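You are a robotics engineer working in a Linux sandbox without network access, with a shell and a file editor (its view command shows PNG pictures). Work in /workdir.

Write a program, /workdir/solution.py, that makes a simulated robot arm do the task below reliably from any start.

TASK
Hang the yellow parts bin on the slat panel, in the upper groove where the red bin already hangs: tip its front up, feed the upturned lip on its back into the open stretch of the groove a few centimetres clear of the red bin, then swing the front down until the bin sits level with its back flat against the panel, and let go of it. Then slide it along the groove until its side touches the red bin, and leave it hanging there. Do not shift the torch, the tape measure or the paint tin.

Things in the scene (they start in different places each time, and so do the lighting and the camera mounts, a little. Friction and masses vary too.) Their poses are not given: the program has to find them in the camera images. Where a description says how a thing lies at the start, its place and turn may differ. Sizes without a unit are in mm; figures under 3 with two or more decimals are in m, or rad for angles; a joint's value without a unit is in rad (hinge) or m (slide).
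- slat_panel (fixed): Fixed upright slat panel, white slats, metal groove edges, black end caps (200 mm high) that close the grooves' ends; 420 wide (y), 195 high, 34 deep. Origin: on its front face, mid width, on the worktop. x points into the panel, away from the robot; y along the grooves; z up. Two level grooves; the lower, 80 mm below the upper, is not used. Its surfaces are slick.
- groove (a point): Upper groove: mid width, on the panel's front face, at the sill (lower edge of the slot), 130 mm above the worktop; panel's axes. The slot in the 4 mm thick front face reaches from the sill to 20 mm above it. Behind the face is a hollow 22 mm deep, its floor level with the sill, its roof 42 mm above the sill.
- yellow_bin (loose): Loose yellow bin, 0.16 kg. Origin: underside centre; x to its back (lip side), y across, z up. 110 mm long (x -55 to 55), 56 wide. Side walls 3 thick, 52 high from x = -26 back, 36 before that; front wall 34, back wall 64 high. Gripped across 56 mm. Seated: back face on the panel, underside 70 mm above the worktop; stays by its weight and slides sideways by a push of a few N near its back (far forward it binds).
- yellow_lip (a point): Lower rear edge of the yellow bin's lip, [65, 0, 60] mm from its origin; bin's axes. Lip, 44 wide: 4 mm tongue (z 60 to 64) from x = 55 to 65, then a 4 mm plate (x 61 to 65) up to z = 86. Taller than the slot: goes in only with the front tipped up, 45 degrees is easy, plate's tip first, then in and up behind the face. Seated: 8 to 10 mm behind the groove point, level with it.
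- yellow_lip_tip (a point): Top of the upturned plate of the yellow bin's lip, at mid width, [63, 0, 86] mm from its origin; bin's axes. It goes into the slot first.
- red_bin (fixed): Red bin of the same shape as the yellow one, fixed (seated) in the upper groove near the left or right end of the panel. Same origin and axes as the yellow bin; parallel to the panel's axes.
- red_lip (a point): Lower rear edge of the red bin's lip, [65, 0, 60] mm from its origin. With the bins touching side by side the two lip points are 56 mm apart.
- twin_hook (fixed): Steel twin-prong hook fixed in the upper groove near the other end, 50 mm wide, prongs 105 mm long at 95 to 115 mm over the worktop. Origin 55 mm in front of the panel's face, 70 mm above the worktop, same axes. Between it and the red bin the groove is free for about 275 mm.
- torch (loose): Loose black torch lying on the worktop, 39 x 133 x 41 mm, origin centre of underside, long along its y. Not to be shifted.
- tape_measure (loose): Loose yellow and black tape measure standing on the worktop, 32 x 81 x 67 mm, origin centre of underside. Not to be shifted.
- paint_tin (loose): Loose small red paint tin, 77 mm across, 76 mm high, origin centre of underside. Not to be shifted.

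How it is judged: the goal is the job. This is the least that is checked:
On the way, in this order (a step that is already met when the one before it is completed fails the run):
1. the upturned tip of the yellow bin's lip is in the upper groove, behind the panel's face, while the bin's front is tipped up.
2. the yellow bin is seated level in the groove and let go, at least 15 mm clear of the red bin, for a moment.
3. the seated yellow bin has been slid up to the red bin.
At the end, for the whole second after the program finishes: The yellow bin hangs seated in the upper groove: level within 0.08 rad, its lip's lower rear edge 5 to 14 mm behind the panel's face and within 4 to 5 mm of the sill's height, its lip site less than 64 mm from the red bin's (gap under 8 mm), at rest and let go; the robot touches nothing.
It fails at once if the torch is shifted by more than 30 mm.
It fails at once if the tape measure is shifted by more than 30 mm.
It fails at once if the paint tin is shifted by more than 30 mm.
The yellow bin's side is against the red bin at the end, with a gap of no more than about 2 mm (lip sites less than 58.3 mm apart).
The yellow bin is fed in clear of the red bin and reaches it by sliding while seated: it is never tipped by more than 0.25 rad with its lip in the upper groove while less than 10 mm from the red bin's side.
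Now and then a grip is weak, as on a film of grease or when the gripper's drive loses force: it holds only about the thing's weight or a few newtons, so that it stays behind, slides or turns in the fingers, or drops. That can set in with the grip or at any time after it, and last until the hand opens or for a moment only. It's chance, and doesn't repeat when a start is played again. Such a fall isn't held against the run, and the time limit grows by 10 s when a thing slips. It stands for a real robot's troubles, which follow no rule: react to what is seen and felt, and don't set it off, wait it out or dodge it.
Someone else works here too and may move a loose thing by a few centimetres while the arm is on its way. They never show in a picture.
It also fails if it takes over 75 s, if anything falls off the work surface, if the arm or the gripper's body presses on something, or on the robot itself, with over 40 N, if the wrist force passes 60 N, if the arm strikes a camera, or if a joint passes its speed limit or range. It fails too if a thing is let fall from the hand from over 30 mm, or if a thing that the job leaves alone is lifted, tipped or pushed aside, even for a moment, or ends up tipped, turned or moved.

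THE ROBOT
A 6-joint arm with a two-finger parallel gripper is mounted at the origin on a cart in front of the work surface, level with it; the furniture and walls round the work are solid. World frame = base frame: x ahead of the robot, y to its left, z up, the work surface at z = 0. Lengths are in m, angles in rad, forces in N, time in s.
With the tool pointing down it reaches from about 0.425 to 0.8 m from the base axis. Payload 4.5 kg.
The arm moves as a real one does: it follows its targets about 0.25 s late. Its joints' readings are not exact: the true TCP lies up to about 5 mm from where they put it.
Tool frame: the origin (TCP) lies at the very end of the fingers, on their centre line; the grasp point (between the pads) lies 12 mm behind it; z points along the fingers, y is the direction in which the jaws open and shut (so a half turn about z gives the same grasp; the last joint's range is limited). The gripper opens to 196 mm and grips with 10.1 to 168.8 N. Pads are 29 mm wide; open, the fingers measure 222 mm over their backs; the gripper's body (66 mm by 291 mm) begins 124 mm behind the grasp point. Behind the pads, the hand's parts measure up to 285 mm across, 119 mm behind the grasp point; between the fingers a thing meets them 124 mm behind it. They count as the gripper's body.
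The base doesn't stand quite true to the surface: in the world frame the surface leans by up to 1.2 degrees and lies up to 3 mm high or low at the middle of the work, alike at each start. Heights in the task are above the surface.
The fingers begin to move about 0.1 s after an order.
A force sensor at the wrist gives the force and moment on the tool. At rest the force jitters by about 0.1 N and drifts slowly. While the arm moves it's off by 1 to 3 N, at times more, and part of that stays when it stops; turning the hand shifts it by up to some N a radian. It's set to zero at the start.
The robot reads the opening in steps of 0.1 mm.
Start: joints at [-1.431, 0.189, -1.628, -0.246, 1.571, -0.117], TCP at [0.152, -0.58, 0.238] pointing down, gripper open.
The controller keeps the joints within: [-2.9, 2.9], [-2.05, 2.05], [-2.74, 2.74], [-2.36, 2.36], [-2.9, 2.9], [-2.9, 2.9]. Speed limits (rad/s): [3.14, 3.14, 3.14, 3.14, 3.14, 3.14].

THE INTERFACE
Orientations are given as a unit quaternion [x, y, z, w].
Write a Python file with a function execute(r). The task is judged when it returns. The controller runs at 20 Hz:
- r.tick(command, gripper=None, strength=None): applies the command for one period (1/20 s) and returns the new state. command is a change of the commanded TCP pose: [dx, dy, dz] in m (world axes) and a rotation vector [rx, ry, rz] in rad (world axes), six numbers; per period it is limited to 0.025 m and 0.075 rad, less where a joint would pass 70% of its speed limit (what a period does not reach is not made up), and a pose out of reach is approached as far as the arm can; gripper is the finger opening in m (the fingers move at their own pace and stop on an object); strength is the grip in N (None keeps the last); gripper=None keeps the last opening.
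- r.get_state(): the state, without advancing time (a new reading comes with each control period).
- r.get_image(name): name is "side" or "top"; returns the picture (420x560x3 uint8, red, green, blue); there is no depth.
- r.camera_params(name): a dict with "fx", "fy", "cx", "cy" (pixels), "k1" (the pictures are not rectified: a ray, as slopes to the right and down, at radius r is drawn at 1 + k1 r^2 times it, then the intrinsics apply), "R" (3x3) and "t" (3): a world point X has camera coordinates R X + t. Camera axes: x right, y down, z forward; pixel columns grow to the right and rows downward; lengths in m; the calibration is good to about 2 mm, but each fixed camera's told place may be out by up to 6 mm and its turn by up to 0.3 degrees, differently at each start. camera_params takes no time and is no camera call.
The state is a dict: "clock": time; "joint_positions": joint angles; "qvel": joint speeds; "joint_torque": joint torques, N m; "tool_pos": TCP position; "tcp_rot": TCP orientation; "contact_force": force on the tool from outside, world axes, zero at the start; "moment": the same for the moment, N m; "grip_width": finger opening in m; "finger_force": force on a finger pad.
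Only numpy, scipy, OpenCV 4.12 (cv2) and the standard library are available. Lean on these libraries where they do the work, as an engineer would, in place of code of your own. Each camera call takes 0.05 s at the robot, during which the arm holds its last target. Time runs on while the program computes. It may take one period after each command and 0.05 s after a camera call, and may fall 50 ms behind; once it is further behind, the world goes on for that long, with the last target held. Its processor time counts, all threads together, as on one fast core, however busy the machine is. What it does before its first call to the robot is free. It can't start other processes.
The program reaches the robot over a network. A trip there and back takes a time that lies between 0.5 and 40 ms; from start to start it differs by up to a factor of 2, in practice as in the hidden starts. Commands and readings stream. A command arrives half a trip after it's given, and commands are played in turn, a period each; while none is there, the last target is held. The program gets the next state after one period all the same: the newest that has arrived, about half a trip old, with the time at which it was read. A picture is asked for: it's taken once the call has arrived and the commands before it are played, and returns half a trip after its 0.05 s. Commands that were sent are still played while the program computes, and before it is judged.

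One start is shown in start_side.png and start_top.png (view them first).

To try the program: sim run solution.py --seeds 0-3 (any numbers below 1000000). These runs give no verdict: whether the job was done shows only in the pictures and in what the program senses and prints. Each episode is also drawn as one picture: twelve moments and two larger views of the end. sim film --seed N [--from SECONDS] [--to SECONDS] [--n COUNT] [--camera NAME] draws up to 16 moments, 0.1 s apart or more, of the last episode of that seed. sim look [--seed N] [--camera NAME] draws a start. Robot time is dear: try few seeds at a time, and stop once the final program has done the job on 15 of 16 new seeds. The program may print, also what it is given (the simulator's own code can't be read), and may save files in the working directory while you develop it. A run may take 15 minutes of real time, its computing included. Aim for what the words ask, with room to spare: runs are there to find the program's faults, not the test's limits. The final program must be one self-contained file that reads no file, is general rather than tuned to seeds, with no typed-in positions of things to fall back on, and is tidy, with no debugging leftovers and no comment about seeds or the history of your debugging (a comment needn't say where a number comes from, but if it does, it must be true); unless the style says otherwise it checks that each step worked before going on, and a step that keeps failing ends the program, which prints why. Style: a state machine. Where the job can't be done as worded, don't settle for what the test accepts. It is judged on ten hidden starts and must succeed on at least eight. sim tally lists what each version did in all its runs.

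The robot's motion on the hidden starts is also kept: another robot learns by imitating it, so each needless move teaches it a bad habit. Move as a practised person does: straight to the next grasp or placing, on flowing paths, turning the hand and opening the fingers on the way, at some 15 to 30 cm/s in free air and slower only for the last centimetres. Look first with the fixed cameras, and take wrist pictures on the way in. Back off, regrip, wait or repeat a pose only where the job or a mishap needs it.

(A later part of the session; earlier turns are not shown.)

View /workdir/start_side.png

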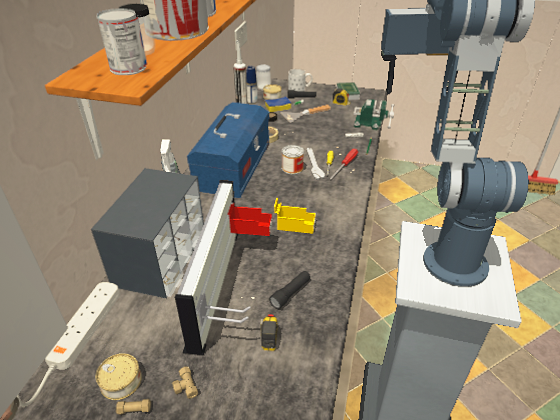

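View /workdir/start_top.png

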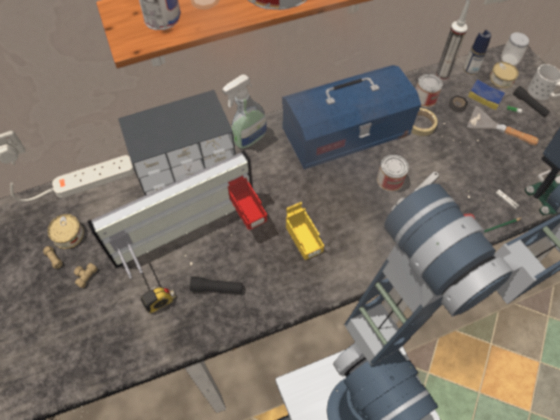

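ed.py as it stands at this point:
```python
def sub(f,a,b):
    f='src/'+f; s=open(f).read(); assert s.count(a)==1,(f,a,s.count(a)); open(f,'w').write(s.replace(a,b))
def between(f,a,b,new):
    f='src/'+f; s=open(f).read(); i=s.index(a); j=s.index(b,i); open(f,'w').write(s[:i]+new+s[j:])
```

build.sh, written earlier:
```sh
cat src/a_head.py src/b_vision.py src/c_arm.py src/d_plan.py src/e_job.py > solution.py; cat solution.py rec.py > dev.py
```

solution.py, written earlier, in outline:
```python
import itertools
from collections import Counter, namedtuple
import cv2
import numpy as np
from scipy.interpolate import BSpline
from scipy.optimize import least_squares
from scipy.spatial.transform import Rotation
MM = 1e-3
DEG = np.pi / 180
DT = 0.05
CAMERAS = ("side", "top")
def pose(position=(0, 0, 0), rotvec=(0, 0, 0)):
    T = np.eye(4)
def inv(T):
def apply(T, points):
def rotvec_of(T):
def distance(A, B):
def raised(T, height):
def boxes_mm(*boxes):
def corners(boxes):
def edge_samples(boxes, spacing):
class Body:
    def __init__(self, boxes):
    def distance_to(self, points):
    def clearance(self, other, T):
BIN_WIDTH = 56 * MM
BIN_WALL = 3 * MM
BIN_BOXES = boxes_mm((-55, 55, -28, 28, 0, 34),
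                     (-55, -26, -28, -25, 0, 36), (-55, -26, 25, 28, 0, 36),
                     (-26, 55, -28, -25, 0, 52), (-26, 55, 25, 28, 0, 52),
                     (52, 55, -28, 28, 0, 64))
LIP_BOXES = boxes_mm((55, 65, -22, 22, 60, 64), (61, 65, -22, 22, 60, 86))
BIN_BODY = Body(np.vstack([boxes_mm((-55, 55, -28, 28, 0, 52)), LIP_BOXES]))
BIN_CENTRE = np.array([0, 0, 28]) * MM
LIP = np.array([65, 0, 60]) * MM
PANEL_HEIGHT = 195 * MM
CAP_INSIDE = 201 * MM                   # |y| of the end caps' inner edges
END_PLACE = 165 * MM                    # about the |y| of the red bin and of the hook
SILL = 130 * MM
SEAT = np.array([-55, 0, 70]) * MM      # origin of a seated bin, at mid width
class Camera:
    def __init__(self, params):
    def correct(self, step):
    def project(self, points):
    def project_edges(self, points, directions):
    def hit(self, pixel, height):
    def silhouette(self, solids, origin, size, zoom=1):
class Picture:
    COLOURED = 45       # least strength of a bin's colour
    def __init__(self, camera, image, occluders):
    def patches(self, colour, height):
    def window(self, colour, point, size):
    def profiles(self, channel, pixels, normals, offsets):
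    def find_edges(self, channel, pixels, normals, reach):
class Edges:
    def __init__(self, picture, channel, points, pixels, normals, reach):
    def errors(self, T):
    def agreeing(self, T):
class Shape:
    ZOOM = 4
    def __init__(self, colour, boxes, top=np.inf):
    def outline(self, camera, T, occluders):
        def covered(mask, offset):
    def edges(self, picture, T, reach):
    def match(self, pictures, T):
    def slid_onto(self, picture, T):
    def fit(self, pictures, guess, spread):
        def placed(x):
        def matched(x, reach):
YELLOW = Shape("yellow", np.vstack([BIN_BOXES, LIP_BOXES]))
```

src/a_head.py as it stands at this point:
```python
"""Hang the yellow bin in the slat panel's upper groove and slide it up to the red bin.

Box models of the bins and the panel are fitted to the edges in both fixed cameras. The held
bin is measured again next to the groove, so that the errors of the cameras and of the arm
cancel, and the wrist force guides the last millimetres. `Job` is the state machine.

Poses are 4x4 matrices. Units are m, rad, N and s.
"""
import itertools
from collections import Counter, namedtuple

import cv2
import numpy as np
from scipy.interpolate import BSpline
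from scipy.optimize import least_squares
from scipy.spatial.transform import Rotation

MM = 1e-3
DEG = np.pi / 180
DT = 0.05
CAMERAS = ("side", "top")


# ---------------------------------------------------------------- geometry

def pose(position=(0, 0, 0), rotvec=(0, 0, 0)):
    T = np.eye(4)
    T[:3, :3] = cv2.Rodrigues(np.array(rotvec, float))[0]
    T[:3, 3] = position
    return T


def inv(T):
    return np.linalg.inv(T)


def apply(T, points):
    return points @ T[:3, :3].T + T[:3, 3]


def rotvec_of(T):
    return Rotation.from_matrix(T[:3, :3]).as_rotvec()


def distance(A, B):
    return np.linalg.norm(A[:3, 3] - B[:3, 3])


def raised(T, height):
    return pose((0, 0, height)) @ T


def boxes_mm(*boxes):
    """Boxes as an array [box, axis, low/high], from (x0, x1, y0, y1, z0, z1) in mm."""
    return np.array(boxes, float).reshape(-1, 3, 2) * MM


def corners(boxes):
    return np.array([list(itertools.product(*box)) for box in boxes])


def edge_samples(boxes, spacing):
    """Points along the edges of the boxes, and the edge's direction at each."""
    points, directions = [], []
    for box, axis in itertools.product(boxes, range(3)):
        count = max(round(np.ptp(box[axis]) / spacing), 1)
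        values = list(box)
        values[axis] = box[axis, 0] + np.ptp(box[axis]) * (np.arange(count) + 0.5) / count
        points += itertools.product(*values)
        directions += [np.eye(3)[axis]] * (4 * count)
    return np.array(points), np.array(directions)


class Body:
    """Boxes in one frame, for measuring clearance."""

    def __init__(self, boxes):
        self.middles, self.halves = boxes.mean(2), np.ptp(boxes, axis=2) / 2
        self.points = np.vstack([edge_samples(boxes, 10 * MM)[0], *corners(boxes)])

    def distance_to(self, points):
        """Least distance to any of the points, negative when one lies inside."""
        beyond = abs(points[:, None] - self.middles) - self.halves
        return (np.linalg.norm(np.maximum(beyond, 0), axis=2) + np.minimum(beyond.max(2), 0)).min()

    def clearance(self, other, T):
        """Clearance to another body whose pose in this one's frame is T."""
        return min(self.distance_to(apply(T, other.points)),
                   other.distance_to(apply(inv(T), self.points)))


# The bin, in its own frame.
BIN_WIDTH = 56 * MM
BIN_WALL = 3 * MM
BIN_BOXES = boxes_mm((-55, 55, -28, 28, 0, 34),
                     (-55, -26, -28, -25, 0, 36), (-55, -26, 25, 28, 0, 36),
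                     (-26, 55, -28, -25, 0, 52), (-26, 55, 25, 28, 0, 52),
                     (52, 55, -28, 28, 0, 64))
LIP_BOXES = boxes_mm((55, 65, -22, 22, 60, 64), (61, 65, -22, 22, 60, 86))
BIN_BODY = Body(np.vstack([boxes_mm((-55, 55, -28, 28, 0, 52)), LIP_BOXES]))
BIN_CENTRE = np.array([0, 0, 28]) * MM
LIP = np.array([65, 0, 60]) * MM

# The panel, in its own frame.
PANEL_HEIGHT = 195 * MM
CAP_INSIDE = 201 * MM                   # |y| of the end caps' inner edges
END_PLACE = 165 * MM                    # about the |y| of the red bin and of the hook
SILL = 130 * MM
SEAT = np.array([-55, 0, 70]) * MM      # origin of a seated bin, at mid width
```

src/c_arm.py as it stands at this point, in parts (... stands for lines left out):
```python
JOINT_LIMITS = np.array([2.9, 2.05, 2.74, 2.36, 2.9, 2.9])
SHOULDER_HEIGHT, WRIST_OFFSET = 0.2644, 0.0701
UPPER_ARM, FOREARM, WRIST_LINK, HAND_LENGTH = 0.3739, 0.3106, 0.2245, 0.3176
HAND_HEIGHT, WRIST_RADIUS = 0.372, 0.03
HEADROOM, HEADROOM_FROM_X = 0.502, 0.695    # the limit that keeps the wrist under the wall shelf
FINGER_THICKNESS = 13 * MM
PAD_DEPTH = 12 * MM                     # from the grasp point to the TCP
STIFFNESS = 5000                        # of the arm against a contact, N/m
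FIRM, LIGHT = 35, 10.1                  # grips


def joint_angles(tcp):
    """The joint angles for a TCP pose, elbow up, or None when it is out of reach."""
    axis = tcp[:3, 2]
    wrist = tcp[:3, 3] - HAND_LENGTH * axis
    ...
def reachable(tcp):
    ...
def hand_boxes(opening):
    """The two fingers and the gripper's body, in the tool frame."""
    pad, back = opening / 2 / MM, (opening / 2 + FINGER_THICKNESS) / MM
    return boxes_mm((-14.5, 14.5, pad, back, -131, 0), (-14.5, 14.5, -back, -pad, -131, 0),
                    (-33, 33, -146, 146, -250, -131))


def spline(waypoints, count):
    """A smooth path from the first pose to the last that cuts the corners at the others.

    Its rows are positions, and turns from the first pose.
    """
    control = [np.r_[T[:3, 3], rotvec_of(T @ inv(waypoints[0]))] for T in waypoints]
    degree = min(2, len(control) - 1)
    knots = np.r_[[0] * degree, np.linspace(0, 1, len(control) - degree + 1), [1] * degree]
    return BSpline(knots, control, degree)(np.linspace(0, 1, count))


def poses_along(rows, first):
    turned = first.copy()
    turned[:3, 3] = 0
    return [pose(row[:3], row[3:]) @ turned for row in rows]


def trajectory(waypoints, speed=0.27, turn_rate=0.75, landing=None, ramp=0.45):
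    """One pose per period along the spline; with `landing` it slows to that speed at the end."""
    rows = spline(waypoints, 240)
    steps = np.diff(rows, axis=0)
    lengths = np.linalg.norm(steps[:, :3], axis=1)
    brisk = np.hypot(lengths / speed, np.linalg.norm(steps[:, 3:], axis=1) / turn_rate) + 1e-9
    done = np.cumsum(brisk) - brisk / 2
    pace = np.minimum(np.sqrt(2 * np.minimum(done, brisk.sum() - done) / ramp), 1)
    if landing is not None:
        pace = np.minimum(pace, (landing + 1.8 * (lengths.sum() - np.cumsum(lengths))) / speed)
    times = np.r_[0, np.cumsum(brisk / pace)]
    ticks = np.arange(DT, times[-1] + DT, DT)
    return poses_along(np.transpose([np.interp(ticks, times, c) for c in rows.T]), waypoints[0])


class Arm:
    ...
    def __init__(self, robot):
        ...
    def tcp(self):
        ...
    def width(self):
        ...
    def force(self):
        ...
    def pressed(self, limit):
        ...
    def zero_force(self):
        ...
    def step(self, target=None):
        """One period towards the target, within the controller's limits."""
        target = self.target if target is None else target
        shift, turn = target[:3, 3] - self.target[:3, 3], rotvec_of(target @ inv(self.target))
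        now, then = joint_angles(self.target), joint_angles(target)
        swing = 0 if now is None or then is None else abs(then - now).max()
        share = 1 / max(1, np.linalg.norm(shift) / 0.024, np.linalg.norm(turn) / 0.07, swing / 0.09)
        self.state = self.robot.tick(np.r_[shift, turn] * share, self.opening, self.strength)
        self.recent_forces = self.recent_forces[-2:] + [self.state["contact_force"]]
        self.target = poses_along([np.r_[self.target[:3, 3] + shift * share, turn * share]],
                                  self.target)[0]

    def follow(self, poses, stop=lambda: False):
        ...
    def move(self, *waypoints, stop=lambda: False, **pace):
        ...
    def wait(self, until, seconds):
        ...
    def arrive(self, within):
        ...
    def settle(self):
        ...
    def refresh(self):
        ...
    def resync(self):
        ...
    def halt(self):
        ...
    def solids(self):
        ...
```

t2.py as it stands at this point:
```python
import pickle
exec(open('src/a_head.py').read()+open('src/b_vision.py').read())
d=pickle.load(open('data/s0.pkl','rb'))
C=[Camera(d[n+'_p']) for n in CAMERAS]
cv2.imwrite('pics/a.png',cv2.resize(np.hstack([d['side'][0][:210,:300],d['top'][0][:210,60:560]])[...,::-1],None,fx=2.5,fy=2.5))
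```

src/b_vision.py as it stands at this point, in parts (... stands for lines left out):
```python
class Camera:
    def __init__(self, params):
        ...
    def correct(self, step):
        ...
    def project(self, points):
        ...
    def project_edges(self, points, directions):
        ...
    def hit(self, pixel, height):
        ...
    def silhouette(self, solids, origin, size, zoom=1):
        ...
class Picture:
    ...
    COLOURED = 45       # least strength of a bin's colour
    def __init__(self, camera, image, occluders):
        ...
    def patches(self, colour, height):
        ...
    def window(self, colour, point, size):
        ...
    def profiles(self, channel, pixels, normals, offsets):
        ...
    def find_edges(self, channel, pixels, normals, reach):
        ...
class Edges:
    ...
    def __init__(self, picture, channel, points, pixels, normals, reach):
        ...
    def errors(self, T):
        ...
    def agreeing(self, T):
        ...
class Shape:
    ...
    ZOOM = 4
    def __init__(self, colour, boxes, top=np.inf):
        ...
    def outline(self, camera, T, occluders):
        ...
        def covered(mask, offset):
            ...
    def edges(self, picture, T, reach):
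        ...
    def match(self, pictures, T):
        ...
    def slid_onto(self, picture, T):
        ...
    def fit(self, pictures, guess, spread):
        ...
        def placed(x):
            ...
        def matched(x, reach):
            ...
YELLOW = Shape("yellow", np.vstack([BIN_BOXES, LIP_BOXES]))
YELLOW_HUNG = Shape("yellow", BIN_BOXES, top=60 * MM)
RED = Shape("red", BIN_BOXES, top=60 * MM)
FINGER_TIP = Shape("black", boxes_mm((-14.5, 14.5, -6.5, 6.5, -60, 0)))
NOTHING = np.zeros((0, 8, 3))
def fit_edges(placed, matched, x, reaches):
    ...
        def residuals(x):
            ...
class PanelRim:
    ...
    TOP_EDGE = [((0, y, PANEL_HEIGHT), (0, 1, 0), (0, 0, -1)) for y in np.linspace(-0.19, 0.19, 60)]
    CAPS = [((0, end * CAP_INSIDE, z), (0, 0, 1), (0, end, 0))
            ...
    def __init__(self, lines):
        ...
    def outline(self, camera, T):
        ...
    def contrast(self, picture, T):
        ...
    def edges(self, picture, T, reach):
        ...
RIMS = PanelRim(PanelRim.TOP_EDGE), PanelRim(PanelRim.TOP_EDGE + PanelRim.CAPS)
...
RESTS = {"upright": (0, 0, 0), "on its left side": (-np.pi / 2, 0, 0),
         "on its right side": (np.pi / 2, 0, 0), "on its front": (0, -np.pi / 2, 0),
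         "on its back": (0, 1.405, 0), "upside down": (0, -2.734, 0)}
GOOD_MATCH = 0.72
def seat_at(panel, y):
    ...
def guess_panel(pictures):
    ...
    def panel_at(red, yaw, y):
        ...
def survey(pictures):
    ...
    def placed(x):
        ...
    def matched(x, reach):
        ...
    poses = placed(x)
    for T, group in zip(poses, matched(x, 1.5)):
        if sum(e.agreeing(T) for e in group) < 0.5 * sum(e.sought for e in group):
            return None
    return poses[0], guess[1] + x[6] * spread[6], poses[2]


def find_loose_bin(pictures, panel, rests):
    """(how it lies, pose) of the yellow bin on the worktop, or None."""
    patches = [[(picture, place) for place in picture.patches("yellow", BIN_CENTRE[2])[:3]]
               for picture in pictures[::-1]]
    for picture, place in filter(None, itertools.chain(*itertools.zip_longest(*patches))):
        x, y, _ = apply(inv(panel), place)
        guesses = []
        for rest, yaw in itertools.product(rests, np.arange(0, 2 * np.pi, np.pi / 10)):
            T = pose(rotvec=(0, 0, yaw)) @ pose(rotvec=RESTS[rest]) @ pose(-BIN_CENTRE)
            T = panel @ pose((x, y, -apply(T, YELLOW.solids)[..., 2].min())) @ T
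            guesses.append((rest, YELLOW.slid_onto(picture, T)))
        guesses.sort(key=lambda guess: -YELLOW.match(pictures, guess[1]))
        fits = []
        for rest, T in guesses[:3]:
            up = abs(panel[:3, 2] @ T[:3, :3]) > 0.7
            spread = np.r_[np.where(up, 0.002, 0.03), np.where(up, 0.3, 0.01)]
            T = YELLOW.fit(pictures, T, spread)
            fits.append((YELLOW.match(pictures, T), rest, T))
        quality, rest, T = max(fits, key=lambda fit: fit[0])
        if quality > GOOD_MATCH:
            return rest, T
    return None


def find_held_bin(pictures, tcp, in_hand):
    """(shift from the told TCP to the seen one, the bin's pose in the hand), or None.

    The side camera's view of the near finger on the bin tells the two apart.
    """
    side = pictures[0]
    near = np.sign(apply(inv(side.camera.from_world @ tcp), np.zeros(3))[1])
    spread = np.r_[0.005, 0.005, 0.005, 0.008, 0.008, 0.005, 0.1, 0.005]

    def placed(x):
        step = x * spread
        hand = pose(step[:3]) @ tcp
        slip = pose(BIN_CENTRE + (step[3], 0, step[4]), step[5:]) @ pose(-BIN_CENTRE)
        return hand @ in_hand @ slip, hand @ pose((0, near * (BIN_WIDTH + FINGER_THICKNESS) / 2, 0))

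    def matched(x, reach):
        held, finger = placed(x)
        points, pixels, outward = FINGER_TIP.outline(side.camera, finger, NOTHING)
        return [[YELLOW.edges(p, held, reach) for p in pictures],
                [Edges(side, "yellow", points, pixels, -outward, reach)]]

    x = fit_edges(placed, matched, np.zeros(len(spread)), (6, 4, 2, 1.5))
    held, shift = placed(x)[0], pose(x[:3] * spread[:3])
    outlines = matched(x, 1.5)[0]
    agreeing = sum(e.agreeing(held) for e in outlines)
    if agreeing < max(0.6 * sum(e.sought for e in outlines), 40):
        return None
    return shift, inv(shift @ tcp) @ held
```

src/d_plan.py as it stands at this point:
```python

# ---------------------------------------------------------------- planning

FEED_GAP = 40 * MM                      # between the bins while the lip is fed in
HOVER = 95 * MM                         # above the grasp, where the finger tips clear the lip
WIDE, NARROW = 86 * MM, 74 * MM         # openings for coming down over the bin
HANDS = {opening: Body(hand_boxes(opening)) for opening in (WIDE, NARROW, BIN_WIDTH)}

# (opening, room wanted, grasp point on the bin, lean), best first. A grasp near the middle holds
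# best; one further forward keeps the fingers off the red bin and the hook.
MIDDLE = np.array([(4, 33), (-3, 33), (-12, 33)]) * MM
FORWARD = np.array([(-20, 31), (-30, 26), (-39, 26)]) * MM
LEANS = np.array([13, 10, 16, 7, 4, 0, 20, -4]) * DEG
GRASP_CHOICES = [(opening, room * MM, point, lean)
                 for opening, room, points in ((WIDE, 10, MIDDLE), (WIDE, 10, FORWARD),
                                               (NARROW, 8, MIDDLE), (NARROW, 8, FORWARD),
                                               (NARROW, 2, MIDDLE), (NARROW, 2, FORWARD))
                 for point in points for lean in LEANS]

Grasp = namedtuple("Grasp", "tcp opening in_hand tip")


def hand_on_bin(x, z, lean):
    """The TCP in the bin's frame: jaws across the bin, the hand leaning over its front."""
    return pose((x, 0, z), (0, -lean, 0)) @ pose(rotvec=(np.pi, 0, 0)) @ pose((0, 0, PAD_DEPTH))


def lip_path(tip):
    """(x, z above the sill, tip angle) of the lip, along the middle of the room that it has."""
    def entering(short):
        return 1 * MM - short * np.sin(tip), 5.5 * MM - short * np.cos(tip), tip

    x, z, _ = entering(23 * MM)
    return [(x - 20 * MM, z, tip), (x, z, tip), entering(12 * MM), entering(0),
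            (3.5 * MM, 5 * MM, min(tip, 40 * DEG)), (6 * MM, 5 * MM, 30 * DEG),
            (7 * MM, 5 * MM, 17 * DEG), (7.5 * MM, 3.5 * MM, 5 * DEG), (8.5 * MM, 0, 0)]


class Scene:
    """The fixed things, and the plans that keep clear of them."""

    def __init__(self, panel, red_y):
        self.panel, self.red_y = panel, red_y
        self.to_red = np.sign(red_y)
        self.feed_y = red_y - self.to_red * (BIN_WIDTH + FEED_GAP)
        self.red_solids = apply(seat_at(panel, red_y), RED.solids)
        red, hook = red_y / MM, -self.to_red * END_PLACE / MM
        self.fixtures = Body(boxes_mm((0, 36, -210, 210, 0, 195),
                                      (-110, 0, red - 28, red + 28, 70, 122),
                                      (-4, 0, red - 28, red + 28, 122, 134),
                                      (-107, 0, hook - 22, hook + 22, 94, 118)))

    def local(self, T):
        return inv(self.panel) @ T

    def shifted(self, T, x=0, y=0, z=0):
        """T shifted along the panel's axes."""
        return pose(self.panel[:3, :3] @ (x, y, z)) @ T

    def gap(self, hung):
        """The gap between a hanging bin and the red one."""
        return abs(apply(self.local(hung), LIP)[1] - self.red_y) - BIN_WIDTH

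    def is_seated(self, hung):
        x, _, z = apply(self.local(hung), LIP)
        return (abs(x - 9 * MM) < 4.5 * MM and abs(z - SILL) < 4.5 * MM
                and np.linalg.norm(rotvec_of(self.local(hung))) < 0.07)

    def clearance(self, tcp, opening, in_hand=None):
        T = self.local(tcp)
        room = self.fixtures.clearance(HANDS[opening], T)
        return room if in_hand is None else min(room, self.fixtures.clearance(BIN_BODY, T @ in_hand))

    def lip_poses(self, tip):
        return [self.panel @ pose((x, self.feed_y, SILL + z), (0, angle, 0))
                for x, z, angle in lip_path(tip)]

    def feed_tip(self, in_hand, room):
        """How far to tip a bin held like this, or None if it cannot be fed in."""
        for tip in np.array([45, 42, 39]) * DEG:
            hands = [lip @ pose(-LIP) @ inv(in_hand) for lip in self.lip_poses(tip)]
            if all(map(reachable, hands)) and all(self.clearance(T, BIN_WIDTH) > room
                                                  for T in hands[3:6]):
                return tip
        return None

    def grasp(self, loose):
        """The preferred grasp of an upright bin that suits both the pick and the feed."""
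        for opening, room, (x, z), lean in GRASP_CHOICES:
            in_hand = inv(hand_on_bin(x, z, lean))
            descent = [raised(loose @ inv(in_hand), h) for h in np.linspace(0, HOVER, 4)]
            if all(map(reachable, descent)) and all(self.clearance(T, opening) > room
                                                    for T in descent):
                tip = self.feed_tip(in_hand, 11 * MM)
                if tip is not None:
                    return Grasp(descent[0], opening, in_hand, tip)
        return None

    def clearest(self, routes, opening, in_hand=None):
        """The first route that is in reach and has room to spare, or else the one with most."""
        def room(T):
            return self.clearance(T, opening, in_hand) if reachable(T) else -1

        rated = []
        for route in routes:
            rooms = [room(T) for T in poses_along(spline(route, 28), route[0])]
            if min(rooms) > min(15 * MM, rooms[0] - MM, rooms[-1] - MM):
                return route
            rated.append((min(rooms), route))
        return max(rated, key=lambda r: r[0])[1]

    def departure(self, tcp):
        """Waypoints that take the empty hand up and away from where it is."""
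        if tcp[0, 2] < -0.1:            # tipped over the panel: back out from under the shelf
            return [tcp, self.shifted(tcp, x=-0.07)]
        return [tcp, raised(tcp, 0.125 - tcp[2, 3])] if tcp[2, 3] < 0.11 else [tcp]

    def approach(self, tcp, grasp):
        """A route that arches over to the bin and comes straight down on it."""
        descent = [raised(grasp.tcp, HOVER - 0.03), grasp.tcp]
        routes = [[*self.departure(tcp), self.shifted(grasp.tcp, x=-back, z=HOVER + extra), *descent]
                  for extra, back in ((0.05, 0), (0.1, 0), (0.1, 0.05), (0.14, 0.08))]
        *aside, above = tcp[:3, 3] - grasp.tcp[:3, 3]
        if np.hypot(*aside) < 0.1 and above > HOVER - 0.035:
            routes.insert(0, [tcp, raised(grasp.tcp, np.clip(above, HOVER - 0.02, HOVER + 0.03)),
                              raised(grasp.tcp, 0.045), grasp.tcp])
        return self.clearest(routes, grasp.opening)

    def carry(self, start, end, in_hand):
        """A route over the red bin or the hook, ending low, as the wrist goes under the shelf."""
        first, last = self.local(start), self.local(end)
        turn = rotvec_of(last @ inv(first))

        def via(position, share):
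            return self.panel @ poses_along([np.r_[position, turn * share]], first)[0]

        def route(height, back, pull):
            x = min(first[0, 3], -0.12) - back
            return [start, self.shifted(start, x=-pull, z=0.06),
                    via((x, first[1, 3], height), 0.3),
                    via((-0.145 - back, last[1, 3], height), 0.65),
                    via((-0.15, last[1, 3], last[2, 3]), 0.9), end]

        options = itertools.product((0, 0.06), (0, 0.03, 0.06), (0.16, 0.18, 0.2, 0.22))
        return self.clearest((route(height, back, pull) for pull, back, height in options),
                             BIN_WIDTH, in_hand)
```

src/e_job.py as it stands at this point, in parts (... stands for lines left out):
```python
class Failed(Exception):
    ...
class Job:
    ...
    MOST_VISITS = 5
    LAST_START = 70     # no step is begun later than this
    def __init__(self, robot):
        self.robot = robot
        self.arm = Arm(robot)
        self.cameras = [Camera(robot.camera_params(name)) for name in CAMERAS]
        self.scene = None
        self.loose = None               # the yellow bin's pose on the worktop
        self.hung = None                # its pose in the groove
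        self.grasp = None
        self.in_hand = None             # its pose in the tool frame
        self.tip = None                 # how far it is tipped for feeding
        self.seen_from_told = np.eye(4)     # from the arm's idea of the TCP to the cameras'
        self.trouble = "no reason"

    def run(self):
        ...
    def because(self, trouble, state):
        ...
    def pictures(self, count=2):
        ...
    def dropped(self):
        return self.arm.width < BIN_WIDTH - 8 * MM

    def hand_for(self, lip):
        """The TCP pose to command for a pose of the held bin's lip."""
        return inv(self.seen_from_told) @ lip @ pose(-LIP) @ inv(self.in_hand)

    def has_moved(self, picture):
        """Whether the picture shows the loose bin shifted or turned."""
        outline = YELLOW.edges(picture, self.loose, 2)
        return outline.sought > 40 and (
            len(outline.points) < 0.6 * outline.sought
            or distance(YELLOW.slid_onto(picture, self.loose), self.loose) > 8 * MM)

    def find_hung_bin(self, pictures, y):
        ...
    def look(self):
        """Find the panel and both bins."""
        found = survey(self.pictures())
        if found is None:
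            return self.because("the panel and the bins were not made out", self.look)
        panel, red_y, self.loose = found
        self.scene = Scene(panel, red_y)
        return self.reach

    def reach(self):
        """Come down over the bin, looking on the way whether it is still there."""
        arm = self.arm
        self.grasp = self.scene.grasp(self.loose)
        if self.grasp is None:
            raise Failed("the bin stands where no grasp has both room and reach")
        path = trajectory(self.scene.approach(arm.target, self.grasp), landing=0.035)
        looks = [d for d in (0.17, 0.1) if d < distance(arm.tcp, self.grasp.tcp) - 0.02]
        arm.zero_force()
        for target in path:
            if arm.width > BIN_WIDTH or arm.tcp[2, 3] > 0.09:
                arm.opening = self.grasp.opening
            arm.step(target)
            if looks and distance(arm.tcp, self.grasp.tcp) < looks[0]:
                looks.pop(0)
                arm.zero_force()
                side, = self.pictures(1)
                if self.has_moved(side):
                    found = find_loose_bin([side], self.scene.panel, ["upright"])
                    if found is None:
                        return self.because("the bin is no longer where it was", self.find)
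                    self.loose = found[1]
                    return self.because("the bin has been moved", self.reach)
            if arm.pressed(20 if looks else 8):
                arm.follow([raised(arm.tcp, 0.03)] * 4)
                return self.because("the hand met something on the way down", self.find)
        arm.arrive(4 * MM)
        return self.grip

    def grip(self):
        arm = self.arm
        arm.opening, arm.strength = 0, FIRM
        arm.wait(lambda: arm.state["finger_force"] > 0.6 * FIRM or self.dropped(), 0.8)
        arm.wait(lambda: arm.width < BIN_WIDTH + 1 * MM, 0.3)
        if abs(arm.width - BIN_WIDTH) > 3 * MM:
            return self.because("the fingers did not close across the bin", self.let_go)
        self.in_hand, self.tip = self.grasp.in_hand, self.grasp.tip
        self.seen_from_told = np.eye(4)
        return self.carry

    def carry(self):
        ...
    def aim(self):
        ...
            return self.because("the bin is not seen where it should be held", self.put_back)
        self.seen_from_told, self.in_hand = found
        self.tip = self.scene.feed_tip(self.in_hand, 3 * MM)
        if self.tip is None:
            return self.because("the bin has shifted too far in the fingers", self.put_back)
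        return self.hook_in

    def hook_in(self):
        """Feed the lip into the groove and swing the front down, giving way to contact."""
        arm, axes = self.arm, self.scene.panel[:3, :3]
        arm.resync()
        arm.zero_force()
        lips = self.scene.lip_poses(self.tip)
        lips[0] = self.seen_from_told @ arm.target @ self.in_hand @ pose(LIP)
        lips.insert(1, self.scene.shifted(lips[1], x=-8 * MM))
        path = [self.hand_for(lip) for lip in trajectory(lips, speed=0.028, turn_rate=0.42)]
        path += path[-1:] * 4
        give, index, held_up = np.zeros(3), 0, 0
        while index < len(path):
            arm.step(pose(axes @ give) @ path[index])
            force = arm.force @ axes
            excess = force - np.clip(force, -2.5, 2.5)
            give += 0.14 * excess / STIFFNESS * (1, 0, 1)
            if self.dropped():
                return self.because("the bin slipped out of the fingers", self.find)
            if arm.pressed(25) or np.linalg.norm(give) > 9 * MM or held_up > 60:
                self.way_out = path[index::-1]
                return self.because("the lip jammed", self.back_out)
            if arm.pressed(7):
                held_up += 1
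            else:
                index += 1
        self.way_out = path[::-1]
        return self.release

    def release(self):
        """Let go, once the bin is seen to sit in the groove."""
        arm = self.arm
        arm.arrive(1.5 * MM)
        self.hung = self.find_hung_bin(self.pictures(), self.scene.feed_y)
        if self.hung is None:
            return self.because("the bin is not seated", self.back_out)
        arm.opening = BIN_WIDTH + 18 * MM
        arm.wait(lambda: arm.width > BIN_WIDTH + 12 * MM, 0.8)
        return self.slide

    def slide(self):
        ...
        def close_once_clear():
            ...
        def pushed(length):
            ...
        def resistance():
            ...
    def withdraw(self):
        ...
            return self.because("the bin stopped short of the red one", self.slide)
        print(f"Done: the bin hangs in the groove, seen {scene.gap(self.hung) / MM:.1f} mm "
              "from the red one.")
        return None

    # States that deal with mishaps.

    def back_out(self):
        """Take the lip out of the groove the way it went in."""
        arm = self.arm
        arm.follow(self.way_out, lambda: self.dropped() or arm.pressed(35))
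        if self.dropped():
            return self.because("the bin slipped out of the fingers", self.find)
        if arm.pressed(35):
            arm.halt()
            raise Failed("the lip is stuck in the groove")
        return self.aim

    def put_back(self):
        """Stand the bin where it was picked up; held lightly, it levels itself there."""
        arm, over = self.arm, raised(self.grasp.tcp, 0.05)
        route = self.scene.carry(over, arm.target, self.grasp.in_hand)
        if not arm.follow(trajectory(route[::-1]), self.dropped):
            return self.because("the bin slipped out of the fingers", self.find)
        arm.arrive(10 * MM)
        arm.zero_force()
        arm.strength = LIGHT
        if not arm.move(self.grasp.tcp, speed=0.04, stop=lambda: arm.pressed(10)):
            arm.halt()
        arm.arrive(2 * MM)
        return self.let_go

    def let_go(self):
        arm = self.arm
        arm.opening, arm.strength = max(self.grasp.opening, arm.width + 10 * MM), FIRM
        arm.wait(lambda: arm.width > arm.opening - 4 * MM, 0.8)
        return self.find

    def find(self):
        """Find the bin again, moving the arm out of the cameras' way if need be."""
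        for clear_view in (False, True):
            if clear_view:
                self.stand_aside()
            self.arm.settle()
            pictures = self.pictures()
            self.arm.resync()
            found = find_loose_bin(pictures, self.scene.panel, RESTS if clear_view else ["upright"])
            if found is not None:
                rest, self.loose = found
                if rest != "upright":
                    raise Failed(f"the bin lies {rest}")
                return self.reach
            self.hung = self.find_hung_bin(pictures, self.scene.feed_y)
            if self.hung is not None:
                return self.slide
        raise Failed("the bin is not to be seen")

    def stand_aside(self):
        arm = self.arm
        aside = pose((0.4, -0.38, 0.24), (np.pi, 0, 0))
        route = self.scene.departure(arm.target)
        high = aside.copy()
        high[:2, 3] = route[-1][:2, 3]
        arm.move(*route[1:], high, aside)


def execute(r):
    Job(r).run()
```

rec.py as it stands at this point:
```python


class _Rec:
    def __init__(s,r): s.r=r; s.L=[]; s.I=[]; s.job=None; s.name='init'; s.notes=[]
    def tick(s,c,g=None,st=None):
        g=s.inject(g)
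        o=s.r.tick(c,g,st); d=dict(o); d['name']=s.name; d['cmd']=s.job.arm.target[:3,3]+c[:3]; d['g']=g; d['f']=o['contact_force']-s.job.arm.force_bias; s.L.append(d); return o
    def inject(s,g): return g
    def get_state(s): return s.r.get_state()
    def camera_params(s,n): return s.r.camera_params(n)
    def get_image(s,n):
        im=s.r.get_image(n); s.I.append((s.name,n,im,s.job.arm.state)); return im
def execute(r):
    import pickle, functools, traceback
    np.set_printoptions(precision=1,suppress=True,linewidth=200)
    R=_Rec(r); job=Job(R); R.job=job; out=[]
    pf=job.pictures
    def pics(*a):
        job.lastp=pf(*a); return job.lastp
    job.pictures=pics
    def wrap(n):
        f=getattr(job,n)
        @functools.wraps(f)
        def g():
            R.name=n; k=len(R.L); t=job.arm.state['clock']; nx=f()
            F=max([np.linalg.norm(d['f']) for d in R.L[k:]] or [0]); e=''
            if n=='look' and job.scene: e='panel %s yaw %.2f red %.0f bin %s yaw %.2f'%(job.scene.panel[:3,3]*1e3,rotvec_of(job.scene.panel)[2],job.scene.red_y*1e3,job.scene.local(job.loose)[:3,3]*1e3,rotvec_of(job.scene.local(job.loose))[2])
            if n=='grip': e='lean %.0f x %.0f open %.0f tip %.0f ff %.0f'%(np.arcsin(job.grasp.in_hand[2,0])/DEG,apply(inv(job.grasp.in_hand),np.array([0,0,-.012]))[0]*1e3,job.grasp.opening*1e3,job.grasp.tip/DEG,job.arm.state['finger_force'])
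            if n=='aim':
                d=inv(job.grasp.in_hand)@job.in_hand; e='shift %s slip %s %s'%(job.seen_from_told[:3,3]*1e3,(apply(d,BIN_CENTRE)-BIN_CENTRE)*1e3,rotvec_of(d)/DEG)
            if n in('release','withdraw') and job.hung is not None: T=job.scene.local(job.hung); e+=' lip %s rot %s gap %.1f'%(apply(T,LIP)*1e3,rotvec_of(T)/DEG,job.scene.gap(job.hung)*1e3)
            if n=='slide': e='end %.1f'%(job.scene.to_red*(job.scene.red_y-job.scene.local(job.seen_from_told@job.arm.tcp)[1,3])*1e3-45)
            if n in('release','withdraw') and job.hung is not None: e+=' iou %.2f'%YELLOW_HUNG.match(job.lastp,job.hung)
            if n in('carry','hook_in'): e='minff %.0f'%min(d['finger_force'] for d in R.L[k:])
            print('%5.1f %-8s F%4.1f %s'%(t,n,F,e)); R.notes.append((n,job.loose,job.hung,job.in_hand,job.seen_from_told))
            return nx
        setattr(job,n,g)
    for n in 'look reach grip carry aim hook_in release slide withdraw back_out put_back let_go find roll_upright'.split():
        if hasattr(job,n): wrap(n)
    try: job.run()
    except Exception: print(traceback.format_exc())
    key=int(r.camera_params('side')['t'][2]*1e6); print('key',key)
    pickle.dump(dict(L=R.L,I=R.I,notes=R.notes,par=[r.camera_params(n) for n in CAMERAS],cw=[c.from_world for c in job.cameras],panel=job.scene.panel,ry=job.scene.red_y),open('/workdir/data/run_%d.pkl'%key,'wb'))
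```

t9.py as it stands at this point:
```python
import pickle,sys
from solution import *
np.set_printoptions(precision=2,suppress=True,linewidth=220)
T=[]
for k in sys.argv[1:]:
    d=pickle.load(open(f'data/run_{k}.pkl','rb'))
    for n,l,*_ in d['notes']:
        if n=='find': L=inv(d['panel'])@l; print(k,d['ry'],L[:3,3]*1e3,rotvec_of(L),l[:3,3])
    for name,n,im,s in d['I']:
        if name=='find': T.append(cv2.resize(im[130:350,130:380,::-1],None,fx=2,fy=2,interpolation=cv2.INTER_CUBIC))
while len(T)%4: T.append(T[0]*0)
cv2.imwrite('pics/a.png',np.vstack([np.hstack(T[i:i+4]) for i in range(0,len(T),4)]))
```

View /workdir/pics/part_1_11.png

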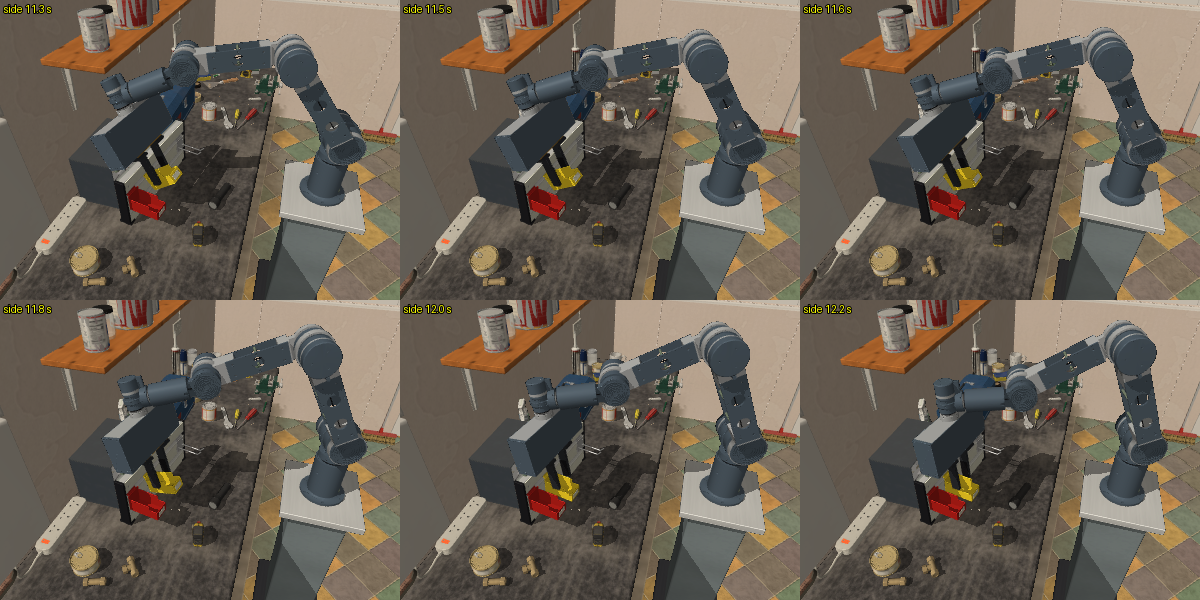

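```bash
cd /workdir; python3 - <<'E'
from ed import *
sub('a_head.py','import itertools\nfrom collections import Counter, namedtuple\n','import itertools\nfrom collections import Counter, namedtuple\nfrom functools import cache\n')
sub('a_head.py','''def boxes_mm(''','''def turned(T, rotvec):
    """T turned about its own origin, by a rotation vector in the outer axes."""
    return pose(T[:3, 3], rotvec) @ pose(-T[:3, 3]) @ T


def boxes_mm(''')
sub('a_head.py','BIN_WIDTH = 56 * MM','BIN_LENGTH, BIN_WIDTH, BIN_HEIGHT = 110 * MM, 56 * MM, 52 * MM')
sub('c_arm.py','FIRM, LIGHT = 35, 10.1                  # grips','FIRM, YIELDING, LIGHT = 35, 20, 10.1    # grips; in the weaker ones a jammed bin slips')
sub('c_arm.py','''def spline(''','''@cache
def hand_body(opening):
    return Body(hand_boxes(opening))


def spline(''')
between('c_arm.py','    turned = first.copy()','\n\ndef trajectory','''    return [pose(row[:3], row[3:]) @ pose(-first[:3, 3]) @ first for row in rows]
''')
sub('c_arm.py','''        self.target = poses_along([np.r_[self.target[:3, 3] + shift * share, turn * share]],
                                  self.target)[0]''','''        self.target = pose(shift * share) @ turned(self.target, turn * share)''')
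# vision
between('b_vision.py','def find_loose_bin','def find_held_bin','''def find_loose_bin(pictures, panel, rests, margin=0):
    """(how it lies, pose) of the yellow bin on the worktop, or None.

    The answer must fit better by `margin` than every other way of lying that was tried.
    """
    def quality(T):
        outlines = [YELLOW.edges(p, T, 1.5) for p in pictures]
        agreeing = sum(e.agreeing(T) for e in outlines) / max(sum(e.sought for e in outlines), 60)
        return (YELLOW.match(pictures, T) + agreeing) / 2

    patches = [[(picture, place) for place in picture.patches("yellow", BIN_CENTRE[2])[:3]]
               for picture in pictures]
    for picture, place in filter(None, itertools.chain(*itertools.zip_longest(*patches[::-1]))):
        x, y, _ = apply(inv(panel), place)
        guesses = []
        for rest, yaw in itertools.product(rests, np.arange(0, 2 * np.pi, np.pi / 10)):
            T = pose(rotvec=(0, 0, yaw)) @ pose(rotvec=RESTS[rest]) @ pose(-BIN_CENTRE)
            T = panel @ pose((x, y, -apply(T, YELLOW.solids)[..., 2].min())) @ T
            T = YELLOW.slid_onto(picture, T)
            guesses.append((YELLOW.match(pictures, T), rest, T))
        guesses.sort(key=lambda guess: -guess[0])
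        if guesses[0][0] < 0.5:
            continue
        fits = []
        for _, rest, T in guesses[:len(rests) + 1]:
            up = abs(panel[:3, 2] @ T[:3, :3]) > 0.7
            T = YELLOW.fit(pictures, T, np.r_[np.where(up, 0.002, 0.03), np.where(up, 0.3, 0.01)])
            fits.append((quality(T), rest, T))
        best, rest, T = max(fits, key=lambda fit: fit[0])
        rivals = [q for q, _, other in fits if np.linalg.norm(rotvec_of(inv(T) @ other)) > 0.3]
        DBG.append([(round(q,2),r) for q,r,_ in fits])
        if best > max(GOOD_MATCH, max(rivals, default=0) + margin):
            return rest, T
    return None

DBG=[]

''')
# planning
sub('d_plan.py','HANDS = {opening: Body(hand_boxes(opening)) for opening in (WIDE, NARROW, BIN_WIDTH)}\n','')
sub('d_plan.py','HANDS[opening]','hand_body(opening)')
sub('d_plan.py','''Grasp = namedtuple("Grasp", "tcp opening in_hand tip")''','''# `tip` is how far the bin will be tipped for feeding. A grasp that only serves to put the bin down
# better has, in its stead, the `route` that ends just above the place for that.
Grasp = namedtuple("Grasp", "tcp opening width in_hand tip route", defaults=(None, None))''')
between('d_plan.py','    def grasp(self','    def departure','''    def can_come_down(self, tcp, opening, room):
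        descent = [raised(tcp, height) for height in np.linspace(0, HOVER, 4)]
        return all(map(reachable, descent)) and all(self.clearance(T, opening) > room
                                                    for T in descent)

    def grasp(self, loose):
        """The preferred grasp of an upright bin that suits both the pick and the feed."""
        for opening, room, (x, z), lean in GRASP_CHOICES:
            in_hand = inv(hand_on_bin(x, z, lean))
            if self.can_come_down(loose @ inv(in_hand), opening, room):
                tip = self.feed_tip(in_hand, 11 * MM)
                if tip is not None:
                    return Grasp(loose @ inv(in_hand), opening, BIN_WIDTH, in_hand, tip)
        return None

    def rearrangement(self, loose, home):
        """A grasp for moving a badly lying bin to near `home`, facing the panel.

        If there is room, the bin is also rolled so far that it settles upright when let go.
        """
        lying = self.local(loose)
        axes = lying[:3, :3].T
        tilt = np.arccos(np.clip(axes[2, 2], -1, 1))
        on_side = abs(axes[1, 2]) > 0.7
        middle = apply(lying, np.array([5, 0, 20 if on_side else 26]) * MM) + (0, 0, 6 * MM)
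        ways = []                       # (jaw axis, width, grasp point, lean, roll)
        if tilt > 0.3:
            hinge = np.cross(axes[2], (0, 0, 1)) / np.sin(tilt)
            width, point = (BIN_LENGTH, middle - 5 * MM * axes[0]) if on_side else (BIN_WIDTH, middle)
            ways += [(hinge, width, point, lean * DEG, 66 * DEG) for lean in (25, 12, 0, 35)]
        jaws, width = (axes[2], BIN_HEIGHT) if on_side else (axes[1], BIN_WIDTH)
        ways += [(jaws, width, middle + 6 * MM * axes[2] * on_side + along * MM * axes[0], lean * DEG, 0)
                 for along in (0, -22, 22) for lean in (0, 12, -12)]

        for (jaws, width, point, lean, roll), sense in itertools.product(ways, (1, -1)):
            hand = pose(point)
            hand[:3, :3] = np.c_[np.cross(sense * jaws, (0, 0, -1)), sense * jaws, (0, 0, -1)]
            hand[:3, :3] = Rotation.from_matrix(hand[:3, :3]).as_matrix()
            tcp = self.panel @ turned(hand, -lean * jaws) @ pose((0, 0, PAD_DEPTH))
            opening = width + 28 * MM
            if not (self.in_front(tcp) and self.can_come_down(tcp, opening, 6 * MM)):
                continue
            in_hand = inv(tcp) @ loose
            for goal in self.places(turned(lying, roll * jaws), home):
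                end = goal @ inv(in_hand)
                if not (self.in_front(end) and self.can_come_down(end, opening, 12 * MM)):
                    continue
                for lift in (0.13, 0.2):
                    route = [tcp, raised(tcp, 0.05), raised(tcp, lift), raised(end, lift),
                             raised(end, SET_DOWN)]
                    if self.has_room(self.rooms(route, width, in_hand)):
                        return Grasp(tcp, opening, width, in_hand, route=route)
        return None

    def places(self, lying, home):
        """Poses on the worktop near `home` for a bin tilted as in `lying`, its back to the panel."""
        x, y, _ = self.local(home)[:3, 3]
        if abs(lying[2, 1]) > 0.3:
            heading = np.arctan2(lying[1, 0], lying[0, 0])
        else:
            heading = np.arctan2(-lying[0, 1], lying[1, 1])
        for dx, dy, yaw in itertools.product((0, -0.04, -0.08, 0.04, -0.11), (0, -0.04, 0.04),
                                             (-0.2, 0.15, -0.55)):
            T = turned(lying, (0, 0, yaw - heading))
            centre = apply(T, BIN_CENTRE)
            lowest = apply(T, YELLOW.solids)[..., 2].min()
            yield self.panel @ pose((x + dx - centre[0], y + dy - centre[1], -lowest)) @ T

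    def in_front(self, tcp):
        """Whether the whole hand is short of the panel's line, behind which other things stand."""
        return apply(self.local(tcp), hand_body(BIN_WIDTH).points)[:, 0].max() < 10 * MM

    def rooms(self, route, opening, in_hand):
        """The clearances along a route, negative where it is out of reach."""
        return [self.clearance(T, opening, in_hand) if reachable(T) else -1
                for T in poses_along(spline(route, 28), route[0])]

    @staticmethod
    def has_room(rooms):
        return min(rooms) > max(min(15 * MM, rooms[0] - MM, rooms[-1] - MM), -0.5)

    def clearest(self, routes, opening, in_hand=None):
        """The first route that is in reach and has room to spare, or else the one with most."""
        rated = []
        for route in routes:
            rooms = self.rooms(route, opening, in_hand)
            if self.has_room(rooms):
                return route
            rated.append((min(rooms), route))
        return max(rated, key=lambda r: r[0])[1]

''')
sub('d_plan.py','WIDE, NARROW =','SET_DOWN = 35 * MM                      # the height from which a bin is put down gently\nWIDE, NARROW =')
sub('d_plan.py','''        def via(position, share):
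            return self.panel @ poses_along([np.r_[position, turn * share]], first)[0]''','''        def via(position, share):
            return self.panel @ pose(position - first[:3, 3]) @ turned(first, turn * share)''')
# job
sub('e_job.py','''        self.loose = None               # the yellow bin's pose on the worktop
''','''        self.loose = None               # the yellow bin's pose on the worktop
        self.rest = "upright"           # how it lies there
        self.home = None                # where it stood at first, a place known to be free
''')
sub('e_job.py','''        self.seen_from_told = np.eye(4)     # from''','''        self.way_out = []               # the poses that take its lip out of the groove again
        self.seen_from_told = np.eye(4)     # from''')
sub('e_job.py','self.arm.width < BIN_WIDTH - 8 * MM','self.arm.width < self.grasp.width - 8 * MM')
sub('e_job.py','''        self.scene = Scene(panel, red_y)
''','''        self.scene, self.home = Scene(panel, red_y), self.loose
''')
sub('e_job.py','''        self.grasp = self.scene.grasp(self.loose)
        if self.grasp is None:
            raise Failed("the bin stands where no grasp has both room and reach")''','''        self.grasp = ((self.rest == "upright" and self.scene.grasp(self.loose))
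                      or self.scene.rearrangement(self.loose, self.home))
        if self.grasp is None:
            raise Failed(f"the bin lies {self.rest} where no grasp has both room and reach")''')
sub('e_job.py','find_loose_bin([side], self.scene.panel, ["upright"])','find_loose_bin([side], self.scene.panel, [self.rest])')
between('e_job.py','        arm.wait(lambda: arm.width < BIN_WIDTH + 1','    def carry','''        arm.wait(lambda: arm.width < self.grasp.width + 1 * MM, 0.3)
        if abs(arm.width - self.grasp.width) > 3 * MM:
            return self.because("the fingers did not close across the bin", self.let_go)
        self.in_hand, self.tip = self.grasp.in_hand, self.grasp.tip
        self.seen_from_told = np.eye(4)
        return self.carry if self.grasp.route is None else self.rearrange

''')
sub('e_job.py','''        arm = self.arm
        arm.settle()
        if self.dropped():''','''        arm = self.arm
        arm.strength = FIRM
        arm.settle()
        if self.dropped():''')
between('e_job.py','    def hook_in','    def release','''    def hook_in(self):
        """Feed the lip into the groove and swing the front down."""
        arm = self.arm
        arm.resync()
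        arm.zero_force()
        arm.strength = YIELDING
        lips = self.scene.lip_poses(self.tip)
        lips[0] = self.seen_from_told @ arm.target @ self.in_hand @ pose(LIP)
        lips.insert(1, self.scene.shifted(lips[1], x=-8 * MM))
        path = [self.hand_for(lip) for lip in trajectory(lips, speed=0.028, turn_rate=0.42)]
        path += path[-1:] * 4
        played = self.feel_along(path)
        self.way_out = played[::-1]
        if self.dropped():
            return self.because("the bin slipped out of the fingers", self.find)
        if len(played) < len(path):
            arm.halt()
            return self.because("the lip jammed", self.release)
        return self.release

''')
sub('e_job.py','    def has_moved','''    def feel_along(self, path):
        """Follow the path, giving way to contact. Returns the poses played before a jam or drop."""
        arm, axes = self.arm, self.scene.panel[:3, :3]
        give, played, held_up = np.zeros(3), [], 0
        while len(played) < len(path):
            target = pose(axes @ give) @ path[len(played)]
            arm.step(target)
            force = arm.force @ axes
            give += 0.14 * (force - np.clip(force, -2.5, 2.5)) / STIFFNESS * (1, 0, 1)
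            if arm.pressed(14):
                arm.strength = LIGHT
            if self.dropped() or arm.pressed(22) or np.linalg.norm(give) > 10 * MM or held_up > 60:
                break
            if arm.pressed(7):
                held_up += 1
            else:
                played.append(target)
        return played

    def has_moved''')
between('e_job.py','    def back_out','    def let_go','''    def back_out(self):
        """Take the lip out of the groove the way it went in."""
        self.arm.strength = LIGHT
        played = self.feel_along(self.way_out)
        if self.dropped():
            return self.because("the bin slipped out of the fingers", self.find)
        if len(played) < len(self.way_out):
            self.arm.halt()
            self.way_out = self.way_out[len(played):]
            return self.because("the lip jammed on the way out", self.release)
        return self.aim

    def put_back(self):
        """Bring the bin back over the place where it was picked up."""
        route = self.scene.carry(raised(self.grasp.tcp, SET_DOWN), self.arm.target,
                                 self.grasp.in_hand)
        return self.bring_down(route[::-1])

    def rearrange(self):
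        """Move a badly lying bin to where it can be picked up properly."""
        return self.bring_down(self.grasp.route)

    def bring_down(self, route):
        """Follow a route and lower the bin; held lightly, it finds its own rest on the worktop."""
        arm = self.arm
        arm.zero_force()
        if not arm.follow(trajectory(route, landing=0.04), lambda: self.dropped() or arm.pressed(20)):
            if self.dropped():
                return self.because("the bin slipped out of the fingers", self.find)
            arm.halt()
            raise Failed("the bin met something on its way back to the worktop")
        arm.zero_force()
        arm.strength = LIGHT
        if not arm.move(raised(route[-1], -SET_DOWN), speed=0.04, ramp=0.1,
                        stop=lambda: arm.pressed(8)):
            arm.halt()
        arm.arrive(2 * MM)
        return self.let_go

''')
between('e_job.py','    def let_go','def execute','''    def let_go(self):
        arm = self.arm
        arm.opening, arm.strength = max(self.grasp.opening, arm.width + 10 * MM), FIRM
        arm.wait(lambda: arm.width > arm.opening - 4 * MM, 0.8)
        arm.move(raised(arm.target, HOVER))
        return self.find

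    def find(self):
        """Find the bin again, moving the arm out of the cameras' way if need be."""
        for margin in (0.06, 0):
            self.arm.settle()
            pictures = self.pictures()
            self.arm.resync()
            self.hung = self.find_hung_bin(pictures, self.scene.feed_y)
            if self.hung is not None:
                return self.slide
            found = find_loose_bin(pictures, self.scene.panel, RESTS, margin)
            if found is not None:
                self.rest, self.loose = found
                return self.reach
            if margin:
                self.stand_aside()
        raise Failed("the bin is seen neither on the worktop nor in the groove")

    def stand_aside(self):
        route = self.scene.departure(self.arm.target)
        high = ASIDE.copy()
        high[:2, 3] = route[-1][:2, 3]
        self.arm.move(*route[1:], high, ASIDE)


''')
sub('d_plan.py','WIDE, NARROW =',"ASIDE = pose((0.4, -0.38, 0.24), (np.pi, 0, 0))     # where the arm hides little from the cameras\nWIDE, NARROW =")
s=open('rec.py').read()
s=s.replace("roll_upright","rearrange").replace("if n=='grip':","if n=='find': e='%s %s %s %s'%(job.rest,job.scene.local(job.loose)[:3,3]*1e3,rotvec_of(job.scene.local(job.loose)),[[(float(q),r[-7:]) for q,r in sorted(x)[::-1][:4]] for x in DBG[-2:]]); DBG.clear()\n            if n=='grip' and job.grasp.route is None:")
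open('rec.py','w').write(s)
E
sh build.sh
cat > t10.py <<'E'
import pickle,sys,time,glob
from solution import *
np.set_printoptions(precision=2,suppress=True,linewidth=220)
class A(Arm):
    def __init__(s,st): s.state=st
for k in sys.argv[1:]:
    d=pickle.load(open(f'data/run_{k}.pkl','rb'));S=Scene(d['panel'],d['ry'])
    C={n:Camera(p) for n,p in zip(CAMERAS,d['par'])}
    for c,w in zip(C.values(),d['cw']): c.from_world=w
    I=[x for x in d['I'] if x[0]=='find']
    for j in range(0,len(I),2):
        P=[Picture(C[n],im,np.vstack([A(s).solids(),S.red_solids])) for _,n,im,s in I[j:j+2]]
        t=time.process_time(); DBG.clear(); f=find_loose_bin(P,S.panel,RESTS,.06); t=time.process_time()-t
        print(k,round(t,2),f and (f[0],S.local(f[1])[:3,3],rotvec_of(f[1])),[[(float(q),r) for q,r in sorted(x)[::-1][:4]] for x in DBG])
        if f and f[0]!='upright':
            t=time.process_time();g=S.rearrangement(f[1],d['notes'][0][1]); print('   plan',g and (g.width,g.tcp[:3,2],g.route[-1][:3,2:].T),time.process_time()-t)
E
OMP_NUM_THREADS=1 python3 t10.py 1293064 1318413 1299105 1307730 1299102 1308117
```

```text
1293064 0.41 ('upright', array([-0.15, -0.23,  0.  ]), array([-0.01, -0.01, -0.31])) [[(0.92, 'upright'), (0.78, 'upright'), (0.68, 'upside down'), (0.63, 'on its left side')]]
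1318413 0.55 ('on its right side', array([-0.29, -0.15,  0.03]), array([ 1.54, -0.3 , -0.28])) [[(0.82, 'on its right side'), (0.82, 'on its right side'), (0.64, 'upright'), (0.59, 'upright')]]
   plan (0.052000000000000005, array([-0.18,  0.06, -0.98]), array([[-0.2 , -0.  , -0.98],
       [ 0.5 , -0.1 ,  0.06]])) 0.028971988999999976
1299105 0.56 ('on its left side', array([-0.14, -0.06,  0.03]), array([-1.52, -0.46,  0.46])) [[(0.93, 'on its left side'), (0.93, 'on its left side'), (0.65, 'upside down'), (0.63, 'upright')]]
   plan (0.11, array([ 0.24, -0.36, -0.9 ]), array([[ 0.43,  0.49, -0.75],
       [ 0.48, -0.06,  0.06]])) 0.06090733500000001
1307730 0.44 ('upright', array([-0.17, -0.08,  0.  ]), array([ 0.  , -0.01, -0.26])) [[(0.86, 'upright'), (0.86, 'upright'), (0.69, 'upside down'), (0.64, 'on its right side')]]
1299102 0.82 None [[(0.59, 'upside down'), (0.56, 'on its left side'), (0.56, 'on its left side'), (0.51, 'on its right side')], [(0.8, 'on its right side'), (0.8, 'on its right side'), (0.78, 'upright'), (0.61, 'on its left side')]]
1299102 0.7 ('on its right side', array([-0.07, -0.26,  0.03]), array([1.56, 0.1 , 0.11])) [[(0.51, 'on its front'), (0.5, 'on its back'), (0.45, 'upside down'), (0.44, 'upright')], [(0.77, 'on its right side'), (0.77, 'on its right side'), (0.69, 'on its left side'), (0.68, 'upright')]]
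   plan (0.052000000000000005, array([ 0.01, -0.01, -1.  ]), array([[ 0.01, -0.01, -1.  ],
       [ 0.48, -0.11,  0.05]])) 0.022293217999999726
1299102 0.35 ('on its right side', array([-0.07, -0.26,  0.03]), array([1.56, 0.1 , 0.12])) [[(0.85, 'on its right side'), (0.84, 'on its right side'), (0.65, 'upright'), (0.56, 'upright')]]
   plan (0.052000000000000005, array([ 0.01, -0.  , -1.  ]), array([[ 0.01, -0.  , -1.  ],
       [ 0.48, -0.11,  0.05]])) 0.020699722000000698
1308117 0.8 ('upright', array([-0.2, -0.3,  0. ]), array([-0.01, -0.01, -0.07])) [[(0.71, 'on its right side'), (0.65, 'on its back'), (0.63, 'on its back'), (0.62, 'on its back')], [(0.84, 'upright'), (0.84, 'upright'), (0.84, 'upright'), (0.72, 'on its right side')]]
```

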